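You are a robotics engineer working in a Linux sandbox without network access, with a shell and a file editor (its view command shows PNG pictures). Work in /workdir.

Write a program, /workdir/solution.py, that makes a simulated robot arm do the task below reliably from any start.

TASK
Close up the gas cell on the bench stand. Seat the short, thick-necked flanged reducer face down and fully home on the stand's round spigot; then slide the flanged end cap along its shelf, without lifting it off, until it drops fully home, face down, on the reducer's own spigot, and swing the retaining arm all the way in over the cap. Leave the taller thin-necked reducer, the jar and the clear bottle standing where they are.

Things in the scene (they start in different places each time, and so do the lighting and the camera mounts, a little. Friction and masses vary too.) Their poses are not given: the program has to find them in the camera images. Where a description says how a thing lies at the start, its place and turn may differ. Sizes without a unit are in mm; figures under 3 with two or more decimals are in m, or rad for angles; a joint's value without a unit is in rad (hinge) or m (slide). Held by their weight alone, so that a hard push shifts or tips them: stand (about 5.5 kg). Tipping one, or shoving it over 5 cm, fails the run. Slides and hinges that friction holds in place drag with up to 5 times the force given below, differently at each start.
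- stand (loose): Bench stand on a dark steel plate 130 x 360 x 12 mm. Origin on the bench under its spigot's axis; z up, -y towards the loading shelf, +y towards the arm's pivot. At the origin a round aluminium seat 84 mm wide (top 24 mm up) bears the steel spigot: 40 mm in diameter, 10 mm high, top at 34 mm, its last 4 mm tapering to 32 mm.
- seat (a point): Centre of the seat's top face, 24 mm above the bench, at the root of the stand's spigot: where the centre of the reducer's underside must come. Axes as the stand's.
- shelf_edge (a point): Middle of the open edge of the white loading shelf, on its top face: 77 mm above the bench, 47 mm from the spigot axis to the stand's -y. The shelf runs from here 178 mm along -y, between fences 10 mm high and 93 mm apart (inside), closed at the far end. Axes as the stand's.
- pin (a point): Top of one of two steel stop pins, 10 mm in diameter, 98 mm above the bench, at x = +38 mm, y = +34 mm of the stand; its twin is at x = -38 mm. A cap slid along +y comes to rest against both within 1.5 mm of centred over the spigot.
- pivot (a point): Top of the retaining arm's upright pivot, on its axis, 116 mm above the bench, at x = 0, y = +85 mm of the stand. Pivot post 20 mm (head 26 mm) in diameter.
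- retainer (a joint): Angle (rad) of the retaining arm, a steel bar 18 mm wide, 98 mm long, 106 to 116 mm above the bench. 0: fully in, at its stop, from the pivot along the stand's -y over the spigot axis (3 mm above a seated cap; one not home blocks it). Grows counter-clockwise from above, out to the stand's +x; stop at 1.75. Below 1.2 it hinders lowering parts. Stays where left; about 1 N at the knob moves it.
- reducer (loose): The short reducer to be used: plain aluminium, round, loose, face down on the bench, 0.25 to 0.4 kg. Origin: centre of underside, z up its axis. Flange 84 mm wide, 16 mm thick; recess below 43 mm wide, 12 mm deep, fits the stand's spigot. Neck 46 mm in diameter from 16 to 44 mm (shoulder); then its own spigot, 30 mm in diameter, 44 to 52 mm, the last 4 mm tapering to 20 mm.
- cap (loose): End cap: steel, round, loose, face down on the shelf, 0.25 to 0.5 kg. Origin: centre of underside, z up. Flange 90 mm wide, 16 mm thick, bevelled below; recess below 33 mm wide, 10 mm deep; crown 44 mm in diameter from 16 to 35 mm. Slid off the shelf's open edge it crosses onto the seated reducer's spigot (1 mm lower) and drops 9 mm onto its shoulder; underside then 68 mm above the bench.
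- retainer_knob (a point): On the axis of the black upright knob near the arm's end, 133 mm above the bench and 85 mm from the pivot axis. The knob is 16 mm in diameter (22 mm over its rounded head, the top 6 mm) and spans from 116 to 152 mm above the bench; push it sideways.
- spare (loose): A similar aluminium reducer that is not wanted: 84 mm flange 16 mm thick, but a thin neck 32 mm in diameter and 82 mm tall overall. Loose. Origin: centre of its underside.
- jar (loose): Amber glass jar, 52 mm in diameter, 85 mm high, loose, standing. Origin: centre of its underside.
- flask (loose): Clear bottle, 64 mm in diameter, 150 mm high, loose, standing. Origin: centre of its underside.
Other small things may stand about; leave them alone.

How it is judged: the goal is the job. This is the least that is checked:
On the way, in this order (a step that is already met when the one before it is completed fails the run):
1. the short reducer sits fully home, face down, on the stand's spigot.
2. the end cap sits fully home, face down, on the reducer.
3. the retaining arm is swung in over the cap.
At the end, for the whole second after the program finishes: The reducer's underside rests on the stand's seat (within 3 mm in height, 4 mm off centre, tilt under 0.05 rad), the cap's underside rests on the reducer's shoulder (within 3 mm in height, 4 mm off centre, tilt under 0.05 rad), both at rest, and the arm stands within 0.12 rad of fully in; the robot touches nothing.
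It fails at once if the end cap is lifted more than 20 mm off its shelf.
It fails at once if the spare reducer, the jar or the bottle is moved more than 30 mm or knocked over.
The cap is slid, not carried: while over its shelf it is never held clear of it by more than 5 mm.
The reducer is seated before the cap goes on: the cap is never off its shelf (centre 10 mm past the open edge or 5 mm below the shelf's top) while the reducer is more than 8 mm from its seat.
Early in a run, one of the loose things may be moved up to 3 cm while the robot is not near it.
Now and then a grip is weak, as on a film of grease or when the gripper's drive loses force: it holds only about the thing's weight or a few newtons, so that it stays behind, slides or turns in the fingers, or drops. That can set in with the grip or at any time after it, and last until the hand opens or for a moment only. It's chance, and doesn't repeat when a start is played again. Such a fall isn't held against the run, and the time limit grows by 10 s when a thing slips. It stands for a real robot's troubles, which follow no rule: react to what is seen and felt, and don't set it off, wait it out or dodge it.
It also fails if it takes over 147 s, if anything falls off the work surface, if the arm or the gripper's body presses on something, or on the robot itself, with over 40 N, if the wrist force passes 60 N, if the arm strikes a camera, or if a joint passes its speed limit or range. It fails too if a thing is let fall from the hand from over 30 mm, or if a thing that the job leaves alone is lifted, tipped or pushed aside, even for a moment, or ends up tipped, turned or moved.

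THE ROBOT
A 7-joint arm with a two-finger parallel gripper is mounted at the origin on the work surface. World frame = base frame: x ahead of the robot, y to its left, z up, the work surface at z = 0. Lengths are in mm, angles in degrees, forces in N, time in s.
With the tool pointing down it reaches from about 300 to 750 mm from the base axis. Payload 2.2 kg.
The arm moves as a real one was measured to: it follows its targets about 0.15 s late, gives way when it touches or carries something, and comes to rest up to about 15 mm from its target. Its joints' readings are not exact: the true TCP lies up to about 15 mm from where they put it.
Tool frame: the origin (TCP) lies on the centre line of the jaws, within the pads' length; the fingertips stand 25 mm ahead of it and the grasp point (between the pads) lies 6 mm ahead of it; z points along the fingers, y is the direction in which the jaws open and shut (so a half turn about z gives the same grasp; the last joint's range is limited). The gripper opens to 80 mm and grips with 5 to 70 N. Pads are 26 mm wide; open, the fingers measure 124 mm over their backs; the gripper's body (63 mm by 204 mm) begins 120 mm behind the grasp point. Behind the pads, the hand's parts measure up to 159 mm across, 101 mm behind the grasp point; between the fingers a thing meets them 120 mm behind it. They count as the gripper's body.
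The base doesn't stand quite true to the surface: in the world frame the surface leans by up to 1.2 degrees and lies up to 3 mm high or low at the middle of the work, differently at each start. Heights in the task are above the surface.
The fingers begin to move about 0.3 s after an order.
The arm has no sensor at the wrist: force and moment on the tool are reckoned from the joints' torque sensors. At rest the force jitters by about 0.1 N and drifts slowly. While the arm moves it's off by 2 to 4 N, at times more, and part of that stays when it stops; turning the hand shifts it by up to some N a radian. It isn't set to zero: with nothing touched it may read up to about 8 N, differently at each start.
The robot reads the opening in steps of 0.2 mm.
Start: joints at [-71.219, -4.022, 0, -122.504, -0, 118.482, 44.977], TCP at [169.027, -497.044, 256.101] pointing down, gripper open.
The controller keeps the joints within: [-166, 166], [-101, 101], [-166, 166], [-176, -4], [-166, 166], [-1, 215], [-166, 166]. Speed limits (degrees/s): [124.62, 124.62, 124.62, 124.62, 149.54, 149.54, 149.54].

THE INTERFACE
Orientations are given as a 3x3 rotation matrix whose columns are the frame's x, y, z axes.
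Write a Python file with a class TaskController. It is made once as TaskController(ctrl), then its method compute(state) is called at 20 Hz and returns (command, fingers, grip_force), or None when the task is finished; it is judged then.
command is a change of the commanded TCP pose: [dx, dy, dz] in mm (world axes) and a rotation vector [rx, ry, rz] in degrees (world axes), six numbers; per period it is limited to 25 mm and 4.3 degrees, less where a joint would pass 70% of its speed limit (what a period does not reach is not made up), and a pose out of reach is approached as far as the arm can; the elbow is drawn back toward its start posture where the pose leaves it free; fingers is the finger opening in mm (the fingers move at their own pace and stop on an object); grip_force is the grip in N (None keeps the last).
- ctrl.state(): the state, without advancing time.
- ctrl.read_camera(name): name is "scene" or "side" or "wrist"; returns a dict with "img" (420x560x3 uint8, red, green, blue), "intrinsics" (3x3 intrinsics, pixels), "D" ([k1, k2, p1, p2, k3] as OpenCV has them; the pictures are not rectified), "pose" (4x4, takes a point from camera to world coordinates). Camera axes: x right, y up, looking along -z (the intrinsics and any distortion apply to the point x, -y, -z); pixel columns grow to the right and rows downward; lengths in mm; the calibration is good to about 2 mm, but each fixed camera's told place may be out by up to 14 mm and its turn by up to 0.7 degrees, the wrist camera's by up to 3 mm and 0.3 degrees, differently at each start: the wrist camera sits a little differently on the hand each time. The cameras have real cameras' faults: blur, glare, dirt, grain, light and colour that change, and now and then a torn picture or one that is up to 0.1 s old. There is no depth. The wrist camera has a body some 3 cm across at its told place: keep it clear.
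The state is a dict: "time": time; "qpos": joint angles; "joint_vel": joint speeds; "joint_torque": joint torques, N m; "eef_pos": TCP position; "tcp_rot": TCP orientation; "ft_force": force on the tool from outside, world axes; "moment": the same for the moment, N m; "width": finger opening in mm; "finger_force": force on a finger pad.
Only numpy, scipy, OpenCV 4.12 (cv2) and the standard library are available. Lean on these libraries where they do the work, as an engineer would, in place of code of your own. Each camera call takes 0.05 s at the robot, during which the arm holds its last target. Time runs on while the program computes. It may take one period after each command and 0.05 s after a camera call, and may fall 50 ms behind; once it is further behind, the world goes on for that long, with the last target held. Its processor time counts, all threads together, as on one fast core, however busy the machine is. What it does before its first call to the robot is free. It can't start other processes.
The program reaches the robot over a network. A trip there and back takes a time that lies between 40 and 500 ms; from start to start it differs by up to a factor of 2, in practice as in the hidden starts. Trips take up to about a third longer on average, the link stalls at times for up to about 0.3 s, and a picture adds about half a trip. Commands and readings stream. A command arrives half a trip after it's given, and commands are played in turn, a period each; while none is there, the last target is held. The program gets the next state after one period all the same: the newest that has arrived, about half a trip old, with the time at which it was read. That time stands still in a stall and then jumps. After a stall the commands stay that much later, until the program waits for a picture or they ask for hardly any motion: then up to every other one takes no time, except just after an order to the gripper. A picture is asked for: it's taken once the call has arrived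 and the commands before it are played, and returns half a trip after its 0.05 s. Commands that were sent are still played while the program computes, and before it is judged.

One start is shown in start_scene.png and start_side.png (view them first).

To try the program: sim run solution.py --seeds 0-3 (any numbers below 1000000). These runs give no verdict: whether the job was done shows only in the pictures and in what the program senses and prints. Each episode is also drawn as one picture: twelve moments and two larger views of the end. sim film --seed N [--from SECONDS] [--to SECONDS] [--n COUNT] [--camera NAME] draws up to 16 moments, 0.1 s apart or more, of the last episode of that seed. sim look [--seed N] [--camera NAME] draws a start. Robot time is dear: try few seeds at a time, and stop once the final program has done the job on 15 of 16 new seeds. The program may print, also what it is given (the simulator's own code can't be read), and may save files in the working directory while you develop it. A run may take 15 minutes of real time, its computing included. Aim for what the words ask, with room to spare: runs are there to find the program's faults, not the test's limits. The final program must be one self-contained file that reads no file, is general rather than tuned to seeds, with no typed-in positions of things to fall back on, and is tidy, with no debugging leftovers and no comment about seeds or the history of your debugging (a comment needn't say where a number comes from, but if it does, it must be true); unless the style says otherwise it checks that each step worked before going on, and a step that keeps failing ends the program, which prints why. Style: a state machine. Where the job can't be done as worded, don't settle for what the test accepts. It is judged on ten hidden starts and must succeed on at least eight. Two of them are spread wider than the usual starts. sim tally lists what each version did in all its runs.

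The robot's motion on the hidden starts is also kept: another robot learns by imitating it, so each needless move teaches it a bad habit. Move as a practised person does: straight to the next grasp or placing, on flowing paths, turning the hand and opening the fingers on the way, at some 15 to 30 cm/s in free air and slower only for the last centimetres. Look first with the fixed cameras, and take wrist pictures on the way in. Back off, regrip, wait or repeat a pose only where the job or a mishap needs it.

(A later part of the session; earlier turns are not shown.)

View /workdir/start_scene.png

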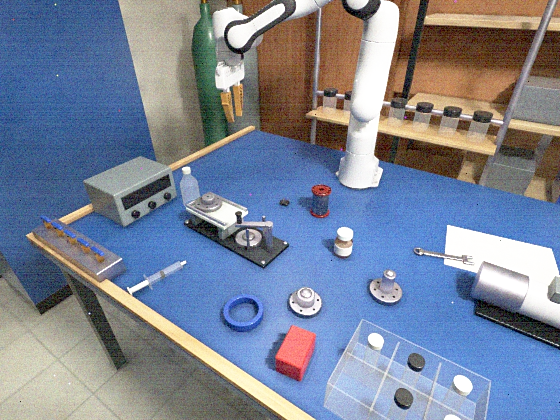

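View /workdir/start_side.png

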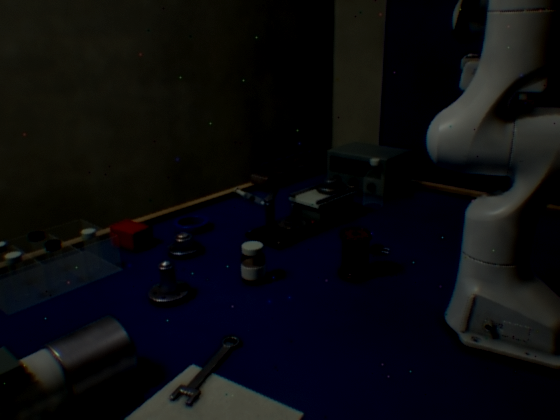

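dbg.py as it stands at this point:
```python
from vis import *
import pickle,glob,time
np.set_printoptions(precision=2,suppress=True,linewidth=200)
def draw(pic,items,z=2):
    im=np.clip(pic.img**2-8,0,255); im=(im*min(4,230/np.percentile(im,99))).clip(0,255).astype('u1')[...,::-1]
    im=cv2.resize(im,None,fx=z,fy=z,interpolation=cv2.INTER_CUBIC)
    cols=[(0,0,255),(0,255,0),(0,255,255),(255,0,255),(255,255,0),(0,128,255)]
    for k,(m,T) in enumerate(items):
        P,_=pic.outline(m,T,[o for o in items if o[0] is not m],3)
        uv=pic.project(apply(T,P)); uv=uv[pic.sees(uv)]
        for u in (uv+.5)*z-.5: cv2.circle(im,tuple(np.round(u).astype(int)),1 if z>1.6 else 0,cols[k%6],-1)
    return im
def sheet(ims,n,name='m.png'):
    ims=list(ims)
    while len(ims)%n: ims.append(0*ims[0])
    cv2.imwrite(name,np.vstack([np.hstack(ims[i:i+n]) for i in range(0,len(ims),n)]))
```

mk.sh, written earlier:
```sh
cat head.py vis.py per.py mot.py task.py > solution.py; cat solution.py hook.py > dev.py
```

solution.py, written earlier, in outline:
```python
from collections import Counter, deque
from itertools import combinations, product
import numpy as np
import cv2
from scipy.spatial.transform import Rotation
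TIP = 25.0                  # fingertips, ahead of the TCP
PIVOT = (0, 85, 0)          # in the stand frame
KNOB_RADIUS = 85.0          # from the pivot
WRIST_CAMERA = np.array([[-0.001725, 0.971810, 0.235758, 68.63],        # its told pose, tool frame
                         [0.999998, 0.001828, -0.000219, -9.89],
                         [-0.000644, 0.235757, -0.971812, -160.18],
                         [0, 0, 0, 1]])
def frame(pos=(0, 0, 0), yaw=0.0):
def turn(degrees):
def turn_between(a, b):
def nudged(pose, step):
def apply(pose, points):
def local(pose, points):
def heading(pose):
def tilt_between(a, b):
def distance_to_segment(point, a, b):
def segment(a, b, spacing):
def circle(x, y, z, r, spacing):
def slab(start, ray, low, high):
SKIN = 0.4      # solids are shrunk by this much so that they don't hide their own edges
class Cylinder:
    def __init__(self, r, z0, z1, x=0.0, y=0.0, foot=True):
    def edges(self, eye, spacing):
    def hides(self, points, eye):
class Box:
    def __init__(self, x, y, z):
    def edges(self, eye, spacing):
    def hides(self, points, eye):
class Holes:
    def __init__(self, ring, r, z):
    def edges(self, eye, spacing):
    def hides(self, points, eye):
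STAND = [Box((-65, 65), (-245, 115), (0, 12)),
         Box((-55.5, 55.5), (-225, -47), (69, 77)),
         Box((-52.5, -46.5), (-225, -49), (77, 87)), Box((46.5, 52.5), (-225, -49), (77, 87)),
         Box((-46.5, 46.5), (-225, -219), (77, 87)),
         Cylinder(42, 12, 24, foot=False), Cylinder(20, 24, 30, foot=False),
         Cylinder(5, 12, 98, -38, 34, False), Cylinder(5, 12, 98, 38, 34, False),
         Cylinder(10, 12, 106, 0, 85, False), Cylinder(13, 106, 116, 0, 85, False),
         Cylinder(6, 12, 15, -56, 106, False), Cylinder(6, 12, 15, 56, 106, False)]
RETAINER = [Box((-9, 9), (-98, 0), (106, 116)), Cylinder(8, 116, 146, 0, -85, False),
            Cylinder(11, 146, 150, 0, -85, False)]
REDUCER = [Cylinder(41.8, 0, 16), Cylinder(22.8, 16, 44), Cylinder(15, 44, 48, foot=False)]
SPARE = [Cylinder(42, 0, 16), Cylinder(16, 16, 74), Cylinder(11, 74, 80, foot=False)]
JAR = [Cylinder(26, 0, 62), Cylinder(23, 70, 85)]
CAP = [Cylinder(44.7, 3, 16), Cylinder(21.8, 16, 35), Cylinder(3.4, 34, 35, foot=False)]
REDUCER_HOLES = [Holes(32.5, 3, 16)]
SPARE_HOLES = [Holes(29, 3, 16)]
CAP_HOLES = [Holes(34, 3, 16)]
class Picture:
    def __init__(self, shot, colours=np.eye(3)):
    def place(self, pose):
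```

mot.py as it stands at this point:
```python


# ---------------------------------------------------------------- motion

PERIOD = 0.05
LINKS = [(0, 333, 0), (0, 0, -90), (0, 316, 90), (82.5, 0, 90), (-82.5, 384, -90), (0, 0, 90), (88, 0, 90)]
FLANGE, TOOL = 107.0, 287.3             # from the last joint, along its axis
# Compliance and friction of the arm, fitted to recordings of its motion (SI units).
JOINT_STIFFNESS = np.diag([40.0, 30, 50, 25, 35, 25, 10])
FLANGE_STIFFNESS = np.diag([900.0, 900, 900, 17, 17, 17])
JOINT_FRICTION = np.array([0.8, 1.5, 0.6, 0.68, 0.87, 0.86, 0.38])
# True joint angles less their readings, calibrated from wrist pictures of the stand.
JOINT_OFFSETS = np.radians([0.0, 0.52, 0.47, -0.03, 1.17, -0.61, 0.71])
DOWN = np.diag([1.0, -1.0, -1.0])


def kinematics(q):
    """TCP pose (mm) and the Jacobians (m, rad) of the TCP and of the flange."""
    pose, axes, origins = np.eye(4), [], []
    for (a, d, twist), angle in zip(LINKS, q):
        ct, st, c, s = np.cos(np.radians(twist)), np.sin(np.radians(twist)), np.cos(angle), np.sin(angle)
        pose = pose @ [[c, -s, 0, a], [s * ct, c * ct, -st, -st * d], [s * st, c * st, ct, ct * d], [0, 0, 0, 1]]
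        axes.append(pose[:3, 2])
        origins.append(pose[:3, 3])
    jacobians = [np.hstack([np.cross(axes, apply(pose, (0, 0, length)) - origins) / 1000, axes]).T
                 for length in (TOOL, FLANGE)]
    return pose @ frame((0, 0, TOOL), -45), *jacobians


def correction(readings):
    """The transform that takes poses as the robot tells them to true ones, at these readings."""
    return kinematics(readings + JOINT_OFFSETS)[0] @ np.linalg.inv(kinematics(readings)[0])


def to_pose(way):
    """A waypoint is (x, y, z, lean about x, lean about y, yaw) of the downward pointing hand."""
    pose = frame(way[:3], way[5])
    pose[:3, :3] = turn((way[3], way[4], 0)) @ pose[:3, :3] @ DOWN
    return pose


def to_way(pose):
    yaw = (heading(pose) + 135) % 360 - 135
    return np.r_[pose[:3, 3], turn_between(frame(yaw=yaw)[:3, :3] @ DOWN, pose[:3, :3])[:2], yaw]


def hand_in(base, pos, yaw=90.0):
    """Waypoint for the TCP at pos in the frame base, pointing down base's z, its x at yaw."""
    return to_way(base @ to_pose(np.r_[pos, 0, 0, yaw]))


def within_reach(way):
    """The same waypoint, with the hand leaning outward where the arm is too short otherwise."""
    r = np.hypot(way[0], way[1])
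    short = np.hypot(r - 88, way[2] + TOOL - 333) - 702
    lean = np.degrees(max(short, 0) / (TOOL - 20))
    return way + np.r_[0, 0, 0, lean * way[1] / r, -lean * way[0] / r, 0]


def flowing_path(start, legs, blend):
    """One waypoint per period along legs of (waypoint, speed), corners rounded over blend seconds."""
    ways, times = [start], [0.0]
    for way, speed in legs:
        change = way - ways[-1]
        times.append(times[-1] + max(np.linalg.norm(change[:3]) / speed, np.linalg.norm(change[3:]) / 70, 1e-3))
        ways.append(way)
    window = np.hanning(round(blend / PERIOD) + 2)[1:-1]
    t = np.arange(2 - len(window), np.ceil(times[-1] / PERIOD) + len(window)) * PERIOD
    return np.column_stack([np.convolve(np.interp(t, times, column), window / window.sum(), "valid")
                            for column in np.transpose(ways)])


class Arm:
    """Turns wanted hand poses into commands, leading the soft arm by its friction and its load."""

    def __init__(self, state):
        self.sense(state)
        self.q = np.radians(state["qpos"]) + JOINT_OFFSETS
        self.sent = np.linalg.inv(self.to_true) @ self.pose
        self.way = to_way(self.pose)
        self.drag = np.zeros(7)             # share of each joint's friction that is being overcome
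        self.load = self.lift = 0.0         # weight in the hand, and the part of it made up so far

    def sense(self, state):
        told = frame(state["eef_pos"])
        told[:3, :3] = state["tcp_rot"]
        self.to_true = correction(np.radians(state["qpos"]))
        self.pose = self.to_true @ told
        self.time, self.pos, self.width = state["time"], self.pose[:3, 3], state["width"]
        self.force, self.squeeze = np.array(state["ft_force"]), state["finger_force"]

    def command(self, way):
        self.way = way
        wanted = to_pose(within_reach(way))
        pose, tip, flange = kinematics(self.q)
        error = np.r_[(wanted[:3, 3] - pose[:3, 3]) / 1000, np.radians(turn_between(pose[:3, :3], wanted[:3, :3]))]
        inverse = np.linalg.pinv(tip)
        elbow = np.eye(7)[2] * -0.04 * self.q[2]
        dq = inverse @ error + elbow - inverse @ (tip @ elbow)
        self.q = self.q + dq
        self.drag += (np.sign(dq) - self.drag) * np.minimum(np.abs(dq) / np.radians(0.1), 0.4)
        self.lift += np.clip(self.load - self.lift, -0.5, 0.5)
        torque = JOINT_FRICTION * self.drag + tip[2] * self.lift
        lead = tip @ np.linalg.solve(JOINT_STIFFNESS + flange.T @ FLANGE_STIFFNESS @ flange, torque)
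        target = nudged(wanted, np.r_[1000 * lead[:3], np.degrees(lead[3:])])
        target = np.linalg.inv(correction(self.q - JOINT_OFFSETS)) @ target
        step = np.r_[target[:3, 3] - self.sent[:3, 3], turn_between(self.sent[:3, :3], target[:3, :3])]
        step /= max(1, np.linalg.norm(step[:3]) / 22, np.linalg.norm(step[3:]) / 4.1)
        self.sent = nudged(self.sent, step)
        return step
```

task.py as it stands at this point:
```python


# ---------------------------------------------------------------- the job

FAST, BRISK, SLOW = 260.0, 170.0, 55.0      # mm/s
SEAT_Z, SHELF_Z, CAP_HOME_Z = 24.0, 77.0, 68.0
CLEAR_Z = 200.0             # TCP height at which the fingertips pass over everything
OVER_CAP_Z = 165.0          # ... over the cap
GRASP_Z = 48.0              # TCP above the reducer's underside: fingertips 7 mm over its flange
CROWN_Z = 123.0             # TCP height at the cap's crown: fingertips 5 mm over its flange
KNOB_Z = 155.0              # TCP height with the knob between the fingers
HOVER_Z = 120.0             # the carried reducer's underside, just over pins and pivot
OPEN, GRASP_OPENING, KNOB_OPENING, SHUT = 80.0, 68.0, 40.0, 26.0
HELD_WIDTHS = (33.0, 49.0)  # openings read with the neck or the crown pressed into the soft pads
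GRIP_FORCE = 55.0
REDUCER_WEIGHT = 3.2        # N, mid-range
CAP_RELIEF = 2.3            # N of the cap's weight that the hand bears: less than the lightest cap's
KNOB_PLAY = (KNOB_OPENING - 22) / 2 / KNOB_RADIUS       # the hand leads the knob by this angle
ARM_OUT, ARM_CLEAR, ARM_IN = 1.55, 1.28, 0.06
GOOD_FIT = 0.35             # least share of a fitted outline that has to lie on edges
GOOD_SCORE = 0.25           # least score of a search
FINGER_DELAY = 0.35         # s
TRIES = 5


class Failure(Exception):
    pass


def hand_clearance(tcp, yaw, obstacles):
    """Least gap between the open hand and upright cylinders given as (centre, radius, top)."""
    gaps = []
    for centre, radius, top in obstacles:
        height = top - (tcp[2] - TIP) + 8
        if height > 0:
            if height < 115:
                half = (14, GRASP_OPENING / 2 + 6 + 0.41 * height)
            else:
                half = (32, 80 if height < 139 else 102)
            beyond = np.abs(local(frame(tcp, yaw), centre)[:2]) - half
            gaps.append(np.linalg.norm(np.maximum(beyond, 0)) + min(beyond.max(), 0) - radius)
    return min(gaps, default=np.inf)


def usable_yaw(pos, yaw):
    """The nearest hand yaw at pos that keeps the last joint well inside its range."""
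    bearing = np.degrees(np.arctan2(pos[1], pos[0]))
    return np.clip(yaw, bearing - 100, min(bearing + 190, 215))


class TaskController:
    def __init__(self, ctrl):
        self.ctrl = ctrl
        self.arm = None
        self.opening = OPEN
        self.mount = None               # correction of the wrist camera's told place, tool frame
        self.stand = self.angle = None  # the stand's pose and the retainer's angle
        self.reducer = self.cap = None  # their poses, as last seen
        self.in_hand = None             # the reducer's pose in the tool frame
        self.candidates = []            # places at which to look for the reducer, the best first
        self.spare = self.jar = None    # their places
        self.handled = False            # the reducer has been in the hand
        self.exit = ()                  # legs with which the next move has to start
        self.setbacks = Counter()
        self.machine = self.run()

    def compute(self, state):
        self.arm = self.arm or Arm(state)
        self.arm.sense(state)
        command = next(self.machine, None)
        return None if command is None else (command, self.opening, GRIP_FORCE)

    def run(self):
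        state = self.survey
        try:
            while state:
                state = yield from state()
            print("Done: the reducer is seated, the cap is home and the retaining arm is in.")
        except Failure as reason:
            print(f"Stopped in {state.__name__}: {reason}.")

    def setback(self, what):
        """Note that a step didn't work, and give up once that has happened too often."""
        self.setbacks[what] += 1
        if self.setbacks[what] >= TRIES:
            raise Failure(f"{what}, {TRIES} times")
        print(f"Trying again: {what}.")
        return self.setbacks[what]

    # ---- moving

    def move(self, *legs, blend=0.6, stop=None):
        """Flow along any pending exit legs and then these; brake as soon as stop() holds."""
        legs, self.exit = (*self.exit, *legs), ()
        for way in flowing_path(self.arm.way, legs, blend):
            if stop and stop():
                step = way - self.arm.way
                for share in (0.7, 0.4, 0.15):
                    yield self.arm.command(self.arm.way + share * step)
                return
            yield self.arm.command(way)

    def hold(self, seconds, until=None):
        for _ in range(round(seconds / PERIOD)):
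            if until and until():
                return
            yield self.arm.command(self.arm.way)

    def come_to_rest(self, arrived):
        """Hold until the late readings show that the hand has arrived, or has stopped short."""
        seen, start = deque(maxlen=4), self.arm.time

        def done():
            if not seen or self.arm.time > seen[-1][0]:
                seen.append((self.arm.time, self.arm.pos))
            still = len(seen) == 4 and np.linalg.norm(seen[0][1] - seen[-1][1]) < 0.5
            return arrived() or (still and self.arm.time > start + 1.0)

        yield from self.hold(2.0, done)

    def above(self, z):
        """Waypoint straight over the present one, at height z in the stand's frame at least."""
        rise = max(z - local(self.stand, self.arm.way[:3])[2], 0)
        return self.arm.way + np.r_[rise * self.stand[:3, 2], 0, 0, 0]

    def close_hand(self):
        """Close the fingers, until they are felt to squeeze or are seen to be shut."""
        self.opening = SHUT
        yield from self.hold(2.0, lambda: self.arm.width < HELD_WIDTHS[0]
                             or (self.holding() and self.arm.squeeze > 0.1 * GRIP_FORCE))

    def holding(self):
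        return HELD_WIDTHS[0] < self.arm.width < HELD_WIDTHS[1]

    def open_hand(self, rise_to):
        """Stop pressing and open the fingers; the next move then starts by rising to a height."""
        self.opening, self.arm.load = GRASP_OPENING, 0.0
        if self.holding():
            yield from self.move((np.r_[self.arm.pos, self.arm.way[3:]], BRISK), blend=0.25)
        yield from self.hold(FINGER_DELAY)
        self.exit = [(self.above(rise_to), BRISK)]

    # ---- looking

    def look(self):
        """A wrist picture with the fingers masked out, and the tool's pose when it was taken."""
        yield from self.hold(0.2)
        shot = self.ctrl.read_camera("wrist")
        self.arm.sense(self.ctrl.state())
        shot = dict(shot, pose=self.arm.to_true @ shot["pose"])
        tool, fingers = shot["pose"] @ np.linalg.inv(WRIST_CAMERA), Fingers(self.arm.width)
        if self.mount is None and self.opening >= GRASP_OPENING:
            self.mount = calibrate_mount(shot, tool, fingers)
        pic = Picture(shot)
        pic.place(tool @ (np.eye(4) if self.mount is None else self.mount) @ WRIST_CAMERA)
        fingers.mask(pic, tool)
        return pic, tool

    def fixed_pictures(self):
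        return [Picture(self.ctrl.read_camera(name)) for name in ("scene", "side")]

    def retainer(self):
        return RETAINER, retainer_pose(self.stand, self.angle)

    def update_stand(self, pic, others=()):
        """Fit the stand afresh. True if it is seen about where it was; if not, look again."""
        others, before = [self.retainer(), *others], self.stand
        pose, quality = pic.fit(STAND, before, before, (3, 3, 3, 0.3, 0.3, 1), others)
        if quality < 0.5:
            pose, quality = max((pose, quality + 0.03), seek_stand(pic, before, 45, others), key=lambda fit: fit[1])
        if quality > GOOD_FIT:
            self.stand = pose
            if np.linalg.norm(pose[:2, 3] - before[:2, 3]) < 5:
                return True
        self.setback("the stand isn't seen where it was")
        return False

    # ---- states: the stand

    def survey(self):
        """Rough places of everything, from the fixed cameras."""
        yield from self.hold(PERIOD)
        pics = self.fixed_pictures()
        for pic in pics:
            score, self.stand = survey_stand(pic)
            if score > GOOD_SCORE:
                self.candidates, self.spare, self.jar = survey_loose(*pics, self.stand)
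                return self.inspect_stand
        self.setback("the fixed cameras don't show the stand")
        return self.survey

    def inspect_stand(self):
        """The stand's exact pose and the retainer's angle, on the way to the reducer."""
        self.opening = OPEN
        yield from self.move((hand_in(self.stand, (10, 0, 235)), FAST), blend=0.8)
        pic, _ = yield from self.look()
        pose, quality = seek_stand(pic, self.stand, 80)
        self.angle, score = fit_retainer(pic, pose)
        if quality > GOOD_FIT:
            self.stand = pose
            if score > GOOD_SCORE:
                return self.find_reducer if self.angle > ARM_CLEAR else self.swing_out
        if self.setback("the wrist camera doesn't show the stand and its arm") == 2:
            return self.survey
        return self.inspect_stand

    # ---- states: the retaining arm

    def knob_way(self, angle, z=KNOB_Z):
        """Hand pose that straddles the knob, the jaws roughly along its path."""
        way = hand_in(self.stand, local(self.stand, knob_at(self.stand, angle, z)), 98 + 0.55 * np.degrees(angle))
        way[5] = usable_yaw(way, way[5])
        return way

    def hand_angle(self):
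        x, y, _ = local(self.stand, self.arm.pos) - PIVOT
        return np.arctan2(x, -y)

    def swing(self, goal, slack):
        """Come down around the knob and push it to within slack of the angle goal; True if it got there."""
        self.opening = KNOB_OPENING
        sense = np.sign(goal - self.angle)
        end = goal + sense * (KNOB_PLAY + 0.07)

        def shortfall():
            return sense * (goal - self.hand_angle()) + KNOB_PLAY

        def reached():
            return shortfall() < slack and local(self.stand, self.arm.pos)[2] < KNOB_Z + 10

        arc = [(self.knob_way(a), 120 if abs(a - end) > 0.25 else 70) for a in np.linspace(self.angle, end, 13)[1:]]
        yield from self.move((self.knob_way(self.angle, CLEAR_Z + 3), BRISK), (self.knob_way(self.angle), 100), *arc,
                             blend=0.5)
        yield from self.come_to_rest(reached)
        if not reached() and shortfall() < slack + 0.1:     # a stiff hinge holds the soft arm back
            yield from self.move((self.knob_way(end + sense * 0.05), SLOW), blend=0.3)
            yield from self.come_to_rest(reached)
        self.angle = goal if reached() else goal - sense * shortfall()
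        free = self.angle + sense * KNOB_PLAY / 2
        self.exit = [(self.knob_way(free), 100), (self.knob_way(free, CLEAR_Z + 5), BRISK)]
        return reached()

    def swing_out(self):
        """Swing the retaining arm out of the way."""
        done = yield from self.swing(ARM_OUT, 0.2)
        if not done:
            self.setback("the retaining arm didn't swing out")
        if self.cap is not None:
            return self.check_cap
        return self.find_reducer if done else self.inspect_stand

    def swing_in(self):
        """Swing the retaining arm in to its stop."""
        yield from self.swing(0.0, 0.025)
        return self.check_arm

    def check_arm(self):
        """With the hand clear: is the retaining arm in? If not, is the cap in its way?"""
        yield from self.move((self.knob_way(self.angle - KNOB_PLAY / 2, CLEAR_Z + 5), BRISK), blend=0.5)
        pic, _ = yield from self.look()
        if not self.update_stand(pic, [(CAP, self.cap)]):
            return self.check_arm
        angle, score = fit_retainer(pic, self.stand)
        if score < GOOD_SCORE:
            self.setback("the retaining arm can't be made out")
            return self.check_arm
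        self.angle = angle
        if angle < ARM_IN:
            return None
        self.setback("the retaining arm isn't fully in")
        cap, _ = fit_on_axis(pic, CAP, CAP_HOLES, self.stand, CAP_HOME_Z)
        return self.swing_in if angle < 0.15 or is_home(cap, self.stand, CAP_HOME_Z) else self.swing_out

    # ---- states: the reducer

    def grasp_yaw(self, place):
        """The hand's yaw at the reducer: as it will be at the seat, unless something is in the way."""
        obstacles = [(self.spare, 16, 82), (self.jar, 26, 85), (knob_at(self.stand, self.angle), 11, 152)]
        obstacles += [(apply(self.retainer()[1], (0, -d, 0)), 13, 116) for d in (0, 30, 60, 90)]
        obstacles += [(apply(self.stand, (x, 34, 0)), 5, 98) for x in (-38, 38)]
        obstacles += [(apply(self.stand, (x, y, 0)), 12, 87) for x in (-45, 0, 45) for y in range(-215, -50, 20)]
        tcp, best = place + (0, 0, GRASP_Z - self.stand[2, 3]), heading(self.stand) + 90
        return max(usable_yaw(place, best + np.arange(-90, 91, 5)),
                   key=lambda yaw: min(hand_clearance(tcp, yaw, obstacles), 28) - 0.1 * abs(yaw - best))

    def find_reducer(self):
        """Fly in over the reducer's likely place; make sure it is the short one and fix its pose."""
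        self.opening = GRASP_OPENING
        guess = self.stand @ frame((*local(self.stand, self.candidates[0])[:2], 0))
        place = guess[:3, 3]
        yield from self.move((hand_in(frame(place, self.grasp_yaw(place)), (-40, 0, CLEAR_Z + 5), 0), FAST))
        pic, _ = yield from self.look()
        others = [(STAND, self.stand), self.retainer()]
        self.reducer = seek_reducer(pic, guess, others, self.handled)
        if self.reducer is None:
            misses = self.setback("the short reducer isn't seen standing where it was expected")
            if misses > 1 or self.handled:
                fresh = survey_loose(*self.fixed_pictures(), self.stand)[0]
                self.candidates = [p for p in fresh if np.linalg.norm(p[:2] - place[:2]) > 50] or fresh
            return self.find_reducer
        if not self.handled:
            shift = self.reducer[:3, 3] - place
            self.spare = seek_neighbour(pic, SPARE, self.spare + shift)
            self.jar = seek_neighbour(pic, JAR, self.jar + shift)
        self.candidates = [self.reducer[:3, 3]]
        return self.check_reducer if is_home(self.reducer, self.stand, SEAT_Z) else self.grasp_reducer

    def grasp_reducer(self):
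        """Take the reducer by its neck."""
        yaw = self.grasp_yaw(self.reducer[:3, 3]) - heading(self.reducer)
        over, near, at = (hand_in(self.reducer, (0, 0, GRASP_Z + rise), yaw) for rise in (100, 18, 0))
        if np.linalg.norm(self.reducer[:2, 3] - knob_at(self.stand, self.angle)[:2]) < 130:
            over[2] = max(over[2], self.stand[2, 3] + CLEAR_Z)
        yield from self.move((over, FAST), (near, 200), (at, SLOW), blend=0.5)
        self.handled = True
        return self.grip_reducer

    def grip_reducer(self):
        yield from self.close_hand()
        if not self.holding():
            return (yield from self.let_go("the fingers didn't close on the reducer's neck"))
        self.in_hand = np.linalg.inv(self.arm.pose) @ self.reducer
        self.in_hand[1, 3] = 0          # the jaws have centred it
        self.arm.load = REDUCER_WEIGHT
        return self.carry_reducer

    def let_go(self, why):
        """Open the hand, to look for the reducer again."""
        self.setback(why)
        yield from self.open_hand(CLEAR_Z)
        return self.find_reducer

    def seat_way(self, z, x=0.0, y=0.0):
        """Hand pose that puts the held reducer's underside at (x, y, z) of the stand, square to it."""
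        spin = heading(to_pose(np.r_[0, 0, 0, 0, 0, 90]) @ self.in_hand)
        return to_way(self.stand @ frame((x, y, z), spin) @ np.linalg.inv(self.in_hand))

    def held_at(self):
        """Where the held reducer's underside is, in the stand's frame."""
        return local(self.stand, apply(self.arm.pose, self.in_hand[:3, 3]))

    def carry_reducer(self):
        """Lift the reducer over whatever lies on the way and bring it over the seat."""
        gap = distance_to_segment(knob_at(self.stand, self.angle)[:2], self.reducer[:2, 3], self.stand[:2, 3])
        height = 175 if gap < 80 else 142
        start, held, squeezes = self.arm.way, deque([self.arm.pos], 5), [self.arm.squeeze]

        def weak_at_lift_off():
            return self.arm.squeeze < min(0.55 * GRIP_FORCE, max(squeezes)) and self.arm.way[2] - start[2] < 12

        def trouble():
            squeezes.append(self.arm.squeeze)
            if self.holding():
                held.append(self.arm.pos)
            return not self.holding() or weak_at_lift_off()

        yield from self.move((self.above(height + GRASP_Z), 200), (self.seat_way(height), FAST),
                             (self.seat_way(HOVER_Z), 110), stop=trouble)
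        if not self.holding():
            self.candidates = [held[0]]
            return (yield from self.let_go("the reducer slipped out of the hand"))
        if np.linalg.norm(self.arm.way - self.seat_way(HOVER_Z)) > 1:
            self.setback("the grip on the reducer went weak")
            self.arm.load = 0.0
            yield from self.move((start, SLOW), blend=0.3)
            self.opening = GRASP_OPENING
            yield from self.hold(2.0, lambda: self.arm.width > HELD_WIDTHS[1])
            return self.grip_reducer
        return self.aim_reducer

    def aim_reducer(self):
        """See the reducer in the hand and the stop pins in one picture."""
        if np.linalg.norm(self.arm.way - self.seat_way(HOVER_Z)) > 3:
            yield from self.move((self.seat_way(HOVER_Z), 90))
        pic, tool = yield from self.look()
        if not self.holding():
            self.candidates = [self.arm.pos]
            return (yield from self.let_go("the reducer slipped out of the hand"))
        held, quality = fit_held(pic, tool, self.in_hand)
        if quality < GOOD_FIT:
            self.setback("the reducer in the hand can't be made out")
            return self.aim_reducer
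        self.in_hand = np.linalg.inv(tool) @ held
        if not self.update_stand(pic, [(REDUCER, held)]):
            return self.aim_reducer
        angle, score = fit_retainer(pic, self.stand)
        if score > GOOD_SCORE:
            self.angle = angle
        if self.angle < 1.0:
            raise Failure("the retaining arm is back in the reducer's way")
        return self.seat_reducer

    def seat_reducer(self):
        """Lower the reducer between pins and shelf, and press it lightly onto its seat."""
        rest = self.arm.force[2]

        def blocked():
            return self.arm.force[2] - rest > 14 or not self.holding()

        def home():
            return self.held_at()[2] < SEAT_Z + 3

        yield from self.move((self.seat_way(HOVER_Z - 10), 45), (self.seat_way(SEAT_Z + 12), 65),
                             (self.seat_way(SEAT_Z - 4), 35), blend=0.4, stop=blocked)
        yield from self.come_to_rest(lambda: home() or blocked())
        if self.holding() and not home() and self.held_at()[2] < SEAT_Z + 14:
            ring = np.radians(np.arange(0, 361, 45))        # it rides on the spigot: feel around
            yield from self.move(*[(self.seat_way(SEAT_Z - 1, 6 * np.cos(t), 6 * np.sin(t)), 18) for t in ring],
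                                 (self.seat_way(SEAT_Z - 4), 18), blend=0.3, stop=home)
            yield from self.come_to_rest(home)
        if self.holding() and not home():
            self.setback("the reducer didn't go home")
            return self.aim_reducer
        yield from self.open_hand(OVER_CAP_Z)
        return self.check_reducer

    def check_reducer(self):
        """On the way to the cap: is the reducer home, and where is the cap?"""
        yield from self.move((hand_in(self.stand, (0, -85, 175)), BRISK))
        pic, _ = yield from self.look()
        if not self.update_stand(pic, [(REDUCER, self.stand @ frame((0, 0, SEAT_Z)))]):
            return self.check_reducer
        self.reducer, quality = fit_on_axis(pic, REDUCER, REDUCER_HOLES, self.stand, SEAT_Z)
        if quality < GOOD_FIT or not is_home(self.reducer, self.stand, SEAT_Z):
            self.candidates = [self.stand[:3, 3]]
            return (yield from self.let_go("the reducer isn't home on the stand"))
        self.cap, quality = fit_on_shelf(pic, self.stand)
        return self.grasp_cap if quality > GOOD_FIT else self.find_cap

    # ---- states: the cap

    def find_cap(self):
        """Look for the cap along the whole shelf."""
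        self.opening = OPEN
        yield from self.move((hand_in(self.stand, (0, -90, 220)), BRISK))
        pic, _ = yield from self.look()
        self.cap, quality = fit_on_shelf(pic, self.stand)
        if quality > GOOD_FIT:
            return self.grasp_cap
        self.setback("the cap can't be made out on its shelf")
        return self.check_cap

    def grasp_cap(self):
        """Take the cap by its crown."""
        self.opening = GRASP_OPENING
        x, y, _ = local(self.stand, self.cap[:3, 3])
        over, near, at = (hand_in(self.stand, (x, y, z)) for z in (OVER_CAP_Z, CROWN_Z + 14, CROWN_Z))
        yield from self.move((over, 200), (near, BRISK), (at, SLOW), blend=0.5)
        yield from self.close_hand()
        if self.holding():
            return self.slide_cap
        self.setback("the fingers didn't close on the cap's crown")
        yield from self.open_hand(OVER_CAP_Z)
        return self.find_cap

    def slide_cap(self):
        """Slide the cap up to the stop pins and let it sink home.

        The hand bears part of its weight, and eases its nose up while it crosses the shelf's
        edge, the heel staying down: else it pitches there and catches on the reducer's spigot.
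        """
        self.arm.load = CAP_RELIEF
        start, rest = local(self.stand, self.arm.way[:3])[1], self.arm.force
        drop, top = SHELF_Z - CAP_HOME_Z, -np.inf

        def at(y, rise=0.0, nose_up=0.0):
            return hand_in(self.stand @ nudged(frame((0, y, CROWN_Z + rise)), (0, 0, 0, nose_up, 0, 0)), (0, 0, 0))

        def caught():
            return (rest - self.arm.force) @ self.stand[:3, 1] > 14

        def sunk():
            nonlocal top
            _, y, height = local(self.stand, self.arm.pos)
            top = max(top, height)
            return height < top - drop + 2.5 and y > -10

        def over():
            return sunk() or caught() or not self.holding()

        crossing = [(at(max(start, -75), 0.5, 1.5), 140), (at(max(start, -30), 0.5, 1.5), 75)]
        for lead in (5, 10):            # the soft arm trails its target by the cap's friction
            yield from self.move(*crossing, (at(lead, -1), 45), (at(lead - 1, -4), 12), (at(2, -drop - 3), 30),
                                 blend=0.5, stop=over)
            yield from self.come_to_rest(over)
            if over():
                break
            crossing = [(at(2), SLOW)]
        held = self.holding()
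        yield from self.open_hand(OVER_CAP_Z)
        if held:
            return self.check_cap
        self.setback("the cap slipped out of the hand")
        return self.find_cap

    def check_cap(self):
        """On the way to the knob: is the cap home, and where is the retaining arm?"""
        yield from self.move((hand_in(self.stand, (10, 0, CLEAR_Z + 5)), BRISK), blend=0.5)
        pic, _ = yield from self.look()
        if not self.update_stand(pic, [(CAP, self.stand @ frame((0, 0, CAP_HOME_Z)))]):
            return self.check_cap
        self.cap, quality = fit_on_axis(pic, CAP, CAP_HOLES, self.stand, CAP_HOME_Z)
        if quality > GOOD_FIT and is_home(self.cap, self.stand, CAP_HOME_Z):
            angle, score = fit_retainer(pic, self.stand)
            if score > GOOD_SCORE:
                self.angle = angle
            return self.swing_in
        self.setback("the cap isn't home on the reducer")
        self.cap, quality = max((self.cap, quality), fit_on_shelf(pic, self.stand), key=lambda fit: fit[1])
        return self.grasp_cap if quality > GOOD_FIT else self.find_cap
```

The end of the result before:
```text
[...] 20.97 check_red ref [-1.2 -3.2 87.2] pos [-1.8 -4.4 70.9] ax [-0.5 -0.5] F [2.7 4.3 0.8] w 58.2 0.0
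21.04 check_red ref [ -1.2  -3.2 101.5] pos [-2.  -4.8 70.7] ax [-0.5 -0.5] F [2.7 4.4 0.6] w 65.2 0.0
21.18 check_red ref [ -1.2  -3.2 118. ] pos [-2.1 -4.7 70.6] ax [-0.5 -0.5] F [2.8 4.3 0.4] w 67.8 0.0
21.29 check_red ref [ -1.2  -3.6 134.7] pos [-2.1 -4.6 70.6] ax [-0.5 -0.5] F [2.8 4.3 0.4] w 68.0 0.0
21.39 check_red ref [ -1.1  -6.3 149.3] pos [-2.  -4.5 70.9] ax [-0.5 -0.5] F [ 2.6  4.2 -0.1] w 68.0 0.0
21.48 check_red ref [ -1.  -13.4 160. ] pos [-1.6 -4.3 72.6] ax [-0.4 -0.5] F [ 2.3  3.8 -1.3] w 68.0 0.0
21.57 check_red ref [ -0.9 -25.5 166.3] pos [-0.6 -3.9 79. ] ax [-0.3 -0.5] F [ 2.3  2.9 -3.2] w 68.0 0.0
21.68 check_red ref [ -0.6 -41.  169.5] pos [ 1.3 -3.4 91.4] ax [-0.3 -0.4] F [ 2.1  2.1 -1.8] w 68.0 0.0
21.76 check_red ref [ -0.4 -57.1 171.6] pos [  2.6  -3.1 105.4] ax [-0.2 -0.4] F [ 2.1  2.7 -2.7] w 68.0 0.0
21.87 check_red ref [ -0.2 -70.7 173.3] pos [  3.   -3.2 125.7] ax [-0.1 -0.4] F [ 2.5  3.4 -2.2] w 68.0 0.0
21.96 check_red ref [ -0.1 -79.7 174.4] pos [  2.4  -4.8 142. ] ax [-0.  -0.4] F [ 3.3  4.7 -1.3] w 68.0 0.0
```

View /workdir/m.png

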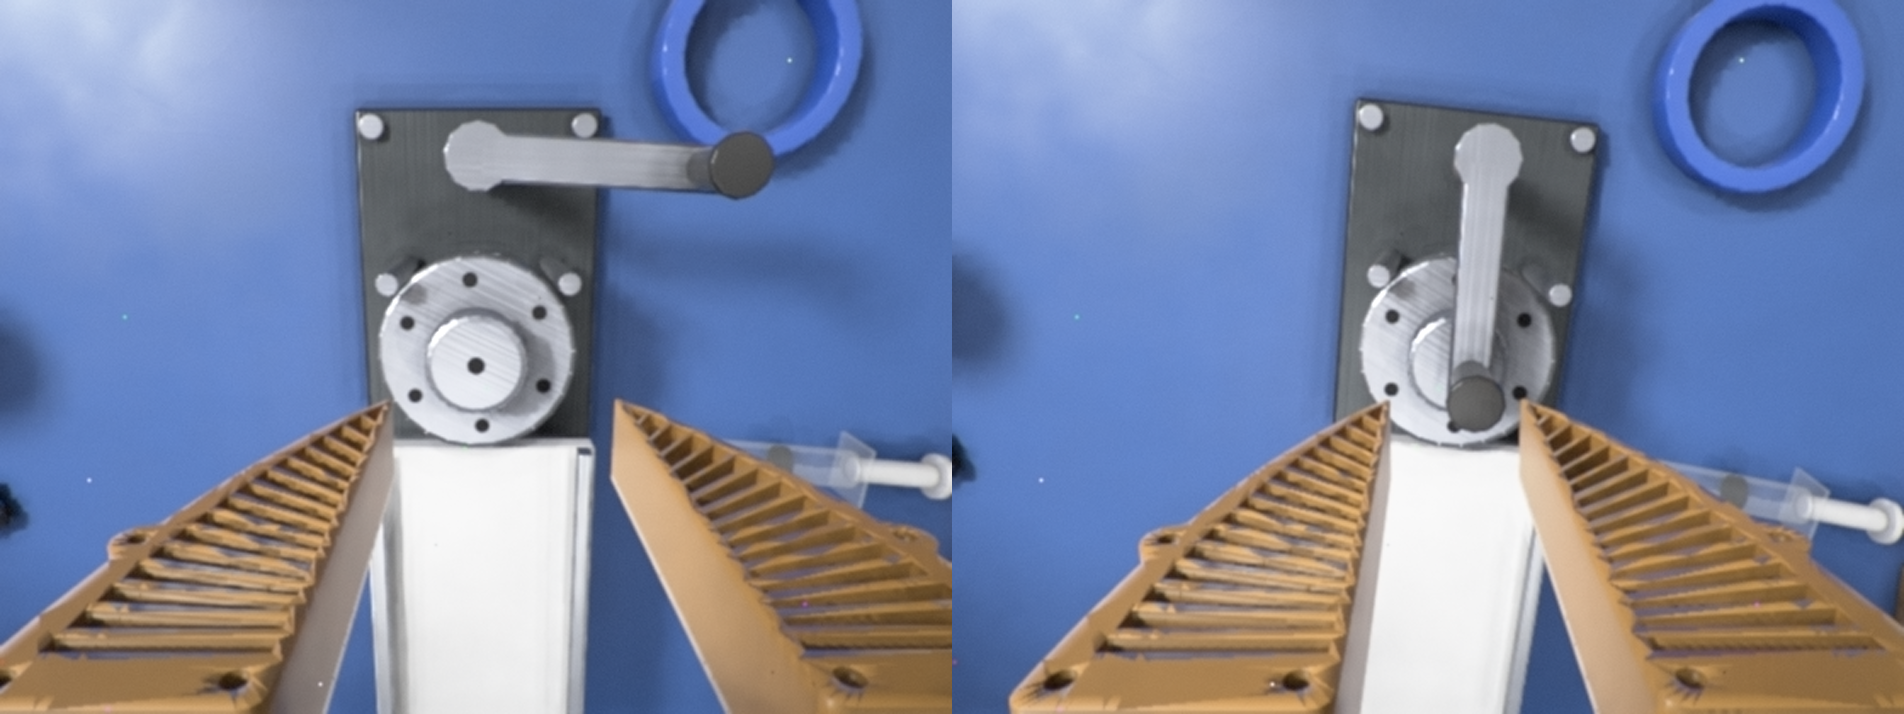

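```bash
cd /workdir; cat > t8.py <<'E'
from dbg import *
from solution import *
A=[];B=[];K=[]
for f in glob.glob('data/r*')+glob.glob('old2/r*'):
    p,l=pickle.load(open(f,'rb'))
    if 'true' not in p[0]: continue
    st=dict(l[0][0]);T=kinematics(np.radians(st['qpos']))[0];st['eef_pos']=T[:3,3];st['tcp_rot']=T[:3,:3]
    arm=Arm(st);n=[a[2] for a in l]
    for i,a in enumerate(l[:-2]):
        arm.load=3.2*(a[2] in('carry_reducer','aim_reducer','seat_reducer'))
        prev=arm.drag.copy();arm.command(a[1])
        pic=a[0]['time']-l[i-1][0]['time']>.45 and i>5 and a[0]['finger_force']!=-1
        kind='pic' if pic else 'grasp' if (a[2] in('grip_reducer','grasp_cap') and a[0]['width']>60 and l[i+1][0]['width']<=60) else 'seat' if (a[2]=='seat_reducer' and 85<local(a[3],a[0]['eef_pos'])[2]<=91) else None
        if kind:
            T=frame(a[0]['eef_pos']);T[:3,:3]=a[0]['tcp_rot'];W=to_pose(within_reach(l[i-1][1]))
            e=np.r_[T[:3,3]-W[:3,3],turn_between(W[:3,:3],T[:3,:3])]
            _,tip,fl=kinematics(arm.q);C=tip@np.linalg.inv(JOINT_STIFFNESS+fl.T@FLANGE_STIFFNESS@fl)*np.r_[[1000]*3,[57.3]*3][:,None]
            M=np.c_[C*prev,C,C@tip[2]*arm.lift/3.2];w=np.array([1,1,1,3,3,1.])*(.4 if pic else 1)
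            if kind=='seat': w[2]=0
            A.append(M*w[:,None]);B.append(e*w);K.append(kind)
A=np.vstack(A);B=np.array(B);K=np.array(K)
for nm,cols in (('fric',list(range(7))),('const',list(range(7,14))),('all',list(range(15)))):
    a=A[:,cols];x=np.linalg.lstsq(np.r_[a,3*np.eye(len(cols))],np.r_[B.ravel(),np.zeros(len(cols))],rcond=None)[0];R=B-(a@x).reshape(-1,6)
    print(nm,x)
    for k in ('pic','grasp','seat'): print('  ',k,(K==k).sum(),B[K==k].mean(0),B[K==k].std(0),'->',R[K==k].mean(0),R[K==k].std(0))
E
python3 t8.py
```

```text
fric [-0.07  0.42 -0.2   0.46  0.   -0.21 -0.02]
   pic 52 [-0.45 -0.48 -0.34  0.06  0.18 -0.01] [0.49 0.36 0.7  0.17 0.17 0.08] -> [-0.6  -0.44 -0.34  0.07  0.2  -0.  ] [0.79 0.36 0.61 0.17 0.25 0.08]
   grasp 22 [-0.6  -1.26 -1.06  0.37  0.59  0.01] [0.61 0.53 0.73 0.23 0.18 0.09] -> [ 0.62 -1.16 -0.65  0.42  0.04  0.01] [0.58 0.3  0.68 0.18 0.18 0.07]
   seat 22 [-2.2  -0.66  0.    0.34  1.03  0.  ] [0.38 0.52 0.   0.32 0.15 0.04] -> [-1.05 -0.52  0.    0.42  0.46 -0.02] [0.42 0.46 0.   0.3  0.16 0.06]
const [-0.54  0.55 -0.43 -0.6   0.03 -0.27 -0.06]
   pic 52 [-0.45 -0.48 -0.34  0.06  0.18 -0.01] [0.49 0.36 0.7  0.17 0.17 0.08] -> [ 0.06 -0.2   0.04 -0.03 -0.11 -0.04] [0.49 0.32 0.7  0.16 0.17 0.08]
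   grasp 22 [-0.6  -1.26 -1.06  0.37  0.59  0.01] [0.61 0.53 0.73 0.23 0.18 0.09] -> [ 0.68 -0.4  -0.21  0.28 -0.08 -0.07] [0.76 0.47 0.69 0.3  0.2  0.09]
   seat 22 [-2.2  -0.66  0.    0.34  1.03  0.  ] [0.38 0.52 0.   0.32 0.15 0.04] -> [-0.75  0.08  0.    0.18  0.33 -0.07] [0.48 0.41 0.   0.33 0.14 0.04]
all [-0.18  0.32 -0.06  0.17  0.02  0.   -0.02 -0.6   0.37 -0.41 -0.49  0.04 -0.25 -0.06 -0.88]
   pic 52 [-0.45 -0.48 -0.34  0.06  0.18 -0.01] [0.49 0.36 0.7  0.17 0.17 0.08] -> [ 0.04 -0.18 -0.01 -0.05 -0.12 -0.03] [0.5  0.3  0.53 0.17 0.17 0.08]
   grasp 22 [-0.6  -1.26 -1.06  0.37  0.59  0.01] [0.61 0.53 0.73 0.23 0.18 0.09] -> [ 0.62 -0.4  -0.12  0.24 -0.04 -0.06] [0.71 0.44 0.67 0.18 0.19 0.07]
   seat 22 [-2.2  -0.66  0.    0.34  1.03  0.  ] [0.38 0.52 0.   0.32 0.15 0.04] -> [-0.64  0.08  0.    0.24  0.23 -0.09] [0.45 0.39 0.   0.3  0.13 0.06]
```

```bash
cd /workdir; python3 - <<'E'
s=open('mot.py').read()
s=s.replace("# True joint","JOINT_BIAS = np.array([0.5, -0.55, 0.4, 0.6, 0.0, 0.27, 0.06])\n# True joint").replace("torque = JOINT_FRICTION","torque = JOINT_BIAS + JOINT_FRICTION").replace("# Compliance and friction of the arm","# Compliance, friction and steady torque error of the arm")
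open('mot.py','w').write(s)
s=open('task.py').read()
s=s.replace("CROWN_Z = 123.0             # TCP height at the cap's crown: fingertips 5 mm","CROWN_Z = 122.0             # TCP height at the cap's crown: fingertips 4 mm").replace("CAP_RELIEF = 2.3","CAP_RELIEF = 1.6")
s=s.replace("GRASP_Z = 48.0              # TCP above the reducer's underside: fingertips 7 mm","GRASP_Z = 47.0              # TCP above the reducer's underside: fingertips 6 mm")
s=s.replace("KNOB_PLAY + 0.07)","KNOB_PLAY + 0.1)").replace("1.55, 1.28, 0.06","1.52, 1.28, 0.05").replace("self.swing(ARM_OUT, 0.2)","self.swing(ARM_OUT, 0.15)")
a=s.index("    def come_to_rest");b=s.index("    def above")
s=s[:a]+'''    def come_to_rest(self, arrived, abort=None):
        """Hold until the late readings show that the hand has stopped, at its goal or short of it."""
        seen, start = deque(maxlen=3), self.arm.time

        def done():
            if not seen or self.arm.time > seen[-1][0]:
                seen.append((self.arm.time, self.arm.pos))
            still = len(seen) == 3 and np.linalg.norm(seen[0][1] - seen[-1][1]) < 0.6
            return (abort and abort()) or (still and (arrived() or self.arm.time > start + 1.1))

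        yield from self.hold(2.5, done)

'''+s[b:]
s=s.replace("self.come_to_rest(lambda: home() or blocked())","self.come_to_rest(home, lambda: blocked() and not home())").replace("[2] < SEAT_Z + 3","[2] < SEAT_Z + 4.5")
s=s.replace("(self.seat_way(SEAT_Z - 4), 35)","(self.seat_way(SEAT_Z - 5), 35)")
a=s.index("        start, rest = local(self.stand, self.arm.way");b=s.index("        held = self.holding()")
s=s[:a]+'''        start, rest = local(self.stand, self.arm.way[:3])[1], self.arm.force
        home_x, home_y = np.clip(local(self.stand, self.reducer[:3, 3])[:2], -1.2, 1.2)
        drop = SHELF_Z - CAP_HOME_Z

        def at(y, rise=0.0, nose_up=0.0):
            x = home_x if y > -20 else 0.0
            return hand_in(self.stand @ nudged(frame((x, y, CROWN_Z + rise)), (0, 0, 0, nose_up, 0, 0)), (0, 0, 0))

        def trouble():
            return not self.holding() or (rest - self.arm.force) @ self.stand[:3, 1] > 14

        def there():
            return local(self.stand, self.arm.pos)[1] > home_y - 4

        crossing = [(at(max(start, -75), 0.5, 1.5), 140), (at(max(start, -30), 0.5, 1.5), 75)]
        for lead in (3.5, 9):           # the soft arm trails its target by the cap's friction
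            yield from self.move(*crossing, (at(home_y + lead, -1), 45), (at(home_y + lead - 1, -4), 12),
                                 (at(home_y, -drop - 4), 30), blend=0.5, stop=trouble)
            yield from self.come_to_rest(lambda: there() and local(self.stand, self.arm.pos)[2] < CROWN_Z - 7, trouble)
            if trouble() or there():
                break
            crossing = [(at(home_y), SLOW)]
'''+s[b:]
open('task.py','w').write(s)
E
sh mk.sh; mv data/r* old2/
cat dev.py - > dev_fault.py <<'E'

_H = TaskController
class TaskController(_H):
    """development only: fumbles the reducer once, at a place that depends on the start"""
    done=False;n=0
    def compute(s,st):
        r=super().compute(st)
        if r is None: return r
        mode=int(abs(s.pics[0]['pose'][0,3])*1000)%100000 if s.pics else 0
        if not s.done and s.in_hand is not None and s.stand is not None:
            h=local(s.stand,apply(to_pose(s.arm.way),s.in_hand[:3,3]))
            go={96243:s.cur=='carry_reducer' and h[2]>60, 78252:s.cur=='carry_reducer' and np.hypot(*h[:2])<330 and h[2]>130, 64919:s.cur=='aim_reducer', 96674:s.cur=='carry_reducer' and np.hypot(*h[:2])<190 and h[2]>130}.get(mode,False)
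            if go: s.done=True;s.n=8;print('FUMBLE',h)
        if s.n>0:
            s.n-=1; return r[0],56,r[2]
        return r
E
sim run dev_fault.py --seeds 13-16| grep -v "stand moved.*True"
```

```text
seed 13: ran (45.99 s, 3.1 s of it while the program computed)
  peaks (forces smoothed over 0.04 s; joint_speed as a share of its limit): {'wrist_N': 20.05, 'joint_speed': 0.63}
  printed:
    0.0 survey  80.52 
    0.0 inspect_stand [-342.  -505.6  249.6] 80.52 
         calibrate_mount [-0.4 -1.6  1.7]
         seek_stand [559.9 -11.6  -1.5] [-0.5  0.3 -5.1] q 0.73
         fit_retainer 0.12 q 0.51
    5.8 swing_out [  1.7   0.4 236.1] 80.025 
    9.2 find_reducer [ 84.4  94.1 156. ] 40.095 
         seek_reducer (array([576.6, 239.3,  -3.4]), array([ -1.9, -26.7,   0.7]))
    12.0 grasp_reducer [ -6.1 235.8 203.9] 67.98 
    13.5 grip_reducer [ -7.1 249.5  79.3] 67.98 
    14.8 carry_reducer [ -5.9 251.   48.1] 43.395 
    FUMBLE [ -5.7 251.6  64.8]
    Trying again: the reducer slipped out of the hand.
    16.9 find_reducer [  1.9 177.3 192.4] 45.21 
         seek_reducer (array([690.2, 203.9,  -1.2]), array([108.6, -36.5,   2.7]))
    19.3 grasp_reducer [  1.5 212.6 204.6] 67.98 
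    21.3 grip_reducer [ 97.1 226.3 108.6] 67.98 
    Trying again: the fingers didn't close on the reducer's neck.
    23.0 find_reducer [ 88.8 234.1  80.1] 30.03 
         seek_reducer None
    Trying again: the short reducer isn't seen standing where it was expected.
    25.9 find_reducer [ 75.8 180.6 230.8] 67.98 
         seek_reducer None
    Trying again: the short reducer isn't seen standing where it was expected.
    30.2 find_reducer [200.7  13.6 230. ] 67.98 
         seek_reducer None
    Trying again: the short reducer isn't seen standing where it was expected.
    34.7 find_reducer [ 78.7 219.3 229.4] 67.98 
         seek_reducer None
    Trying again: the short reducer isn't seen standing where it was expected.
    39.3 find_reducer [204.9  13.5 229.7] 67.98 
         seek_reducer None
    FAIL find_reducer the short reducer isn't seen standing where it was expected, 5 times
    file 96243
seed 14: ran (41.62 s, 2.81 s of it while the program computed)
  peaks (forces smoothed over 0.04 s; joint_speed as a share of its limit): {'wrist_N': 5.26, 'joint_speed': 0.61}
  printed:
    0.0 survey  80.52 
    0.0 inspect_stand [-415.2 -292.1  249.6] 80.52 
         calibrate_mount [ 1.9 -0.8  0.5]
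         seek_stand [ 548.5 -159.7    1.2] [-0.8 -0.3  8.7] q 0.66
         fit_retainer 0.89 q 0.68
    5.9 swing_out [ 17.1   6.6 233.6] 80.025 
    9.1 find_reducer [ 86.   95.4 155.2] 40.095 
         seek_reducer (array([596.3, 342.6,  -5.4]), array([17.7, -7.3,  0.4]))
    12.6 grasp_reducer [108.  456.  204.5] 67.98 
    14.1 grip_reducer [120.2 487.9  90.6] 67.98 
    15.3 carry_reducer [122.9 488.6  47.6] 44.055 
    FUMBLE [ 78.9 313.1 174.8]
    Trying again: the reducer slipped out of the hand.
    18.7 find_reducer [ 35.  126.3 225. ] 39.434999999999995 
         seek_reducer None
    Trying again: the short reducer isn't seen standing where it was expected.
    21.4 find_reducer [ 55.8 281.8 204.4] 67.98 
         seek_reducer None
    Trying again: the short reducer isn't seen standing where it was expected.
    26.3 find_reducer [287.7 147.7 203.8] 67.98 
         seek_reducer None
    Trying again: the short reducer isn't seen standing where it was expected.
    30.9 find_reducer [127.5 299.8 204.2] 67.98 
         seek_reducer None
    Trying again: the short reducer isn't seen standing where it was expected.
    35.1 find_reducer [287.3 144.3 204.6] 67.98 
         seek_reducer None
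    FAIL find_reducer the short reducer isn't seen standing where it was expected, 5 times
    file 78252
seed 15: ran (53.96 s, 1.47 s of it while the program computed)
  peaks (forces smoothed over 0.04 s; joint_speed as a share of its limit): {'wrist_N': 15.77, 'joint_speed': 0.6}
  printed:
    0.0 survey  80.52 
    0.0 inspect_stand [-275.  -479.8  249.6] 80.52 
         calibrate_mount [0.6 2.3 0.1]
         seek_stand [532.3 -80.   -1.6] [  0.3   0.2 -10. ] q 0.64
         fit_retainer 0.78 q 0.60
    5.9 swing_out [ 13.2  11.5 236.3] 80.025 
    9.4 find_reducer [ 85.   94.7 155.6] 40.095 
         seek_reducer (array([582.5, 220.2,  -0.4]), array([18. , 17.2, -0.2]))
    12.5 grasp_reducer [-17.1 245.  204.8] 67.98 
    14.1 grip_reducer [ -5.  303.2  95.9] 67.98 
    15.4 carry_reducer [ -2.5 304.3  47.1] 42.56999999999999 
    18.0 aim_reducer [  2.6  73.1 189. ] 42.56999999999999 
    FUMBLE [  0.   0. 120.]
    Trying again: the reducer slipped out of the hand.
    19.5 find_reducer [  2.2  -0.  166.5] 55.934999999999995 
         seek_reducer (array([516.8, -87.8,  25.6]), array([-17.3,  -7.3,  27.2]))
    21.6 grasp_reducer [  1.1 -38.3 205.9] 67.98 
    23.2 grip_reducer [-36.3 -32.6 142.3] 67.98 
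    24.5 carry_reducer [-21.1 -18.   72.3] 42.56999999999999 
    26.0 aim_reducer [-14.8 -14.9 174.9] 42.56999999999999 
         fit_held [-0.2 -0.8 47.2] was [-0.3  0.  46.3] axis [0.3 0. ] q 0.57
         fit_retainer 1.55 q 0.59
    27.1 seat_reducer [  2.8   1.9 164. ] 42.56999999999999 
    30.6 check_reducer [ 0.7  0.6 69.3] 42.56999999999999 [-0.1  0.9 22.1]
         fit_on_axis [ 0.   0.4 24.9] tilt 3.5 q 0.73
    Trying again: the reducer isn't home on the stand.
    33.9 find_reducer [  0.5 -85.5 175.6] 67.98 
         seek_reducer (array([532.9, -79.5,  18.4]), array([ 0.8,  0.9, 21.3]))
    35.8 check_reducer [  0.7 -36.8 205.8] 67.98 [ -0.2 -37.  158.6]
         fit_on_axis [ 0.5  1.4 24.9] tilt 1.2 q 0.73
         fit_on_shelf [  -1.  -128.4   76.8] tilt 0.0 q 0.68
    38.1 grasp_cap [  1.  -85.3 174. ] 67.98 
    40.5 slide_cap [  -0.1 -129.   121.3] 41.58 
    44.3 check_cap [  0.3   1.7 114.1] 39.93 
         fit_on_axis [-0.8  1.9 65.8] tilt 0.3 q 0.74
         fit_retainer 1.56 q 0.65
    46.4 swing_in [  8.7   0.5 206.9] 67.98 
    50.4 check_arm [-10.7  -2.2 155.3] 40.095 
         fit_retainer 0.00 q 0.51
    DONE
    file 64919
seed 16: ran (50.97 s, 1.62 s of it while the program computed)
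  peaks (forces smoothed over 0.04 s; joint_speed as a share of its limit): {'wrist_N': 7.36, 'joint_speed': 0.45}
  printed:
    0.0 survey  80.52 
    0.0 inspect_stand [-445.  -452.7  249.5] 80.52 
         calibrate_mount [ 2.3  1.1 -0.1]
         seek_stand [639.1 -86.9   3.1] [-0.5 -0.2 -3.2] q 0.62
         fit_retainer 0.87 q 0.58
    5.4 swing_out [ 23.1  16.3 231.1] 80.025 
    8.3 find_reducer [ 83.6  98.  155.3] 39.93 
         seek_reducer (array([474.4, 389.7,  -1.4]), array([-27.1, -23.3,   0.8]))
    11.9 grasp_reducer [-165.   448.2  205. ] 67.98 
    13.5 grip_reducer [-192.9  463.5   65.8] 67.98 
    14.4 carry_reducer [-191.8  465.6   48.1] 44.055 
    FUMBLE [-71.3 174.5 141.8]
    Trying again: the reducer slipped out of the hand.
    17.9 find_reducer [ -5.1   3.9 188.1] 36.96 
         seek_reducer None
    Trying again: the short reducer isn't seen standing where it was expected.
    20.1 find_reducer [-73.7 134.8 204.4] 67.98 
         seek_reducer (array([398.2, 151.8,   0.8]), array([-19.3, -12.7,   0.9]))
    23.8 grasp_reducer [-265.3  203.7  207. ] 67.98 
    25.7 grip_reducer [-257.5  221.7   66.5] 67.98 
    26.8 carry_reducer [-255.3  223.1   47.6] 42.56999999999999 
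    29.6 aim_reducer [-17.7   8.2 187. ] 42.56999999999999 
         fit_held [ 1.9  0.4 47.9] was [ 0.9  0.  46.8] axis [0.5 0.2] q 0.53
         fit_retainer 1.59 q 0.62
    30.4 seat_reducer [ -0.2  -1.4 164.6] 42.56999999999999 
    33.6 check_reducer [-1.  -3.  71.4] 42.56999999999999 [-0.5 -0.7 23.5]
         fit_on_axis [ 0.  -0.7 25.5] tilt 2.8 q 0.78
         fit_on_shelf [  -0.8 -118.4   77.2] tilt 0.0 q 0.67
    36.0 grasp_cap [  0.7 -85.5 173. ] 67.98 
    38.1 slide_cap [   0.2 -119.   120.8] 39.93 
    41.8 check_cap [ -0.7   0.8 112.6] 37.29 
         fit_on_axis [ 0.4  0.2 65.1] tilt 0.4 q 0.77
         fit_retainer 1.59 q 0.66
    43.6 swing_in [  7.5  -1.4 209. ] 67.98 
    47.6 check_arm [-11.7  -0.6 155.2] 40.095 
         fit_retainer 0.00 q 0.59
    DONE
    file 96674
seed 13 drawn, picture: /workdir/pics/film_42_13.png
seed 14 drawn, picture: /workdir/pics/film_42_14.png
seed 15 drawn, picture: /workdir/pics/film_42_15.png
seed 16 drawn, picture: /workdir/pics/film_42_16.png
4 run
```

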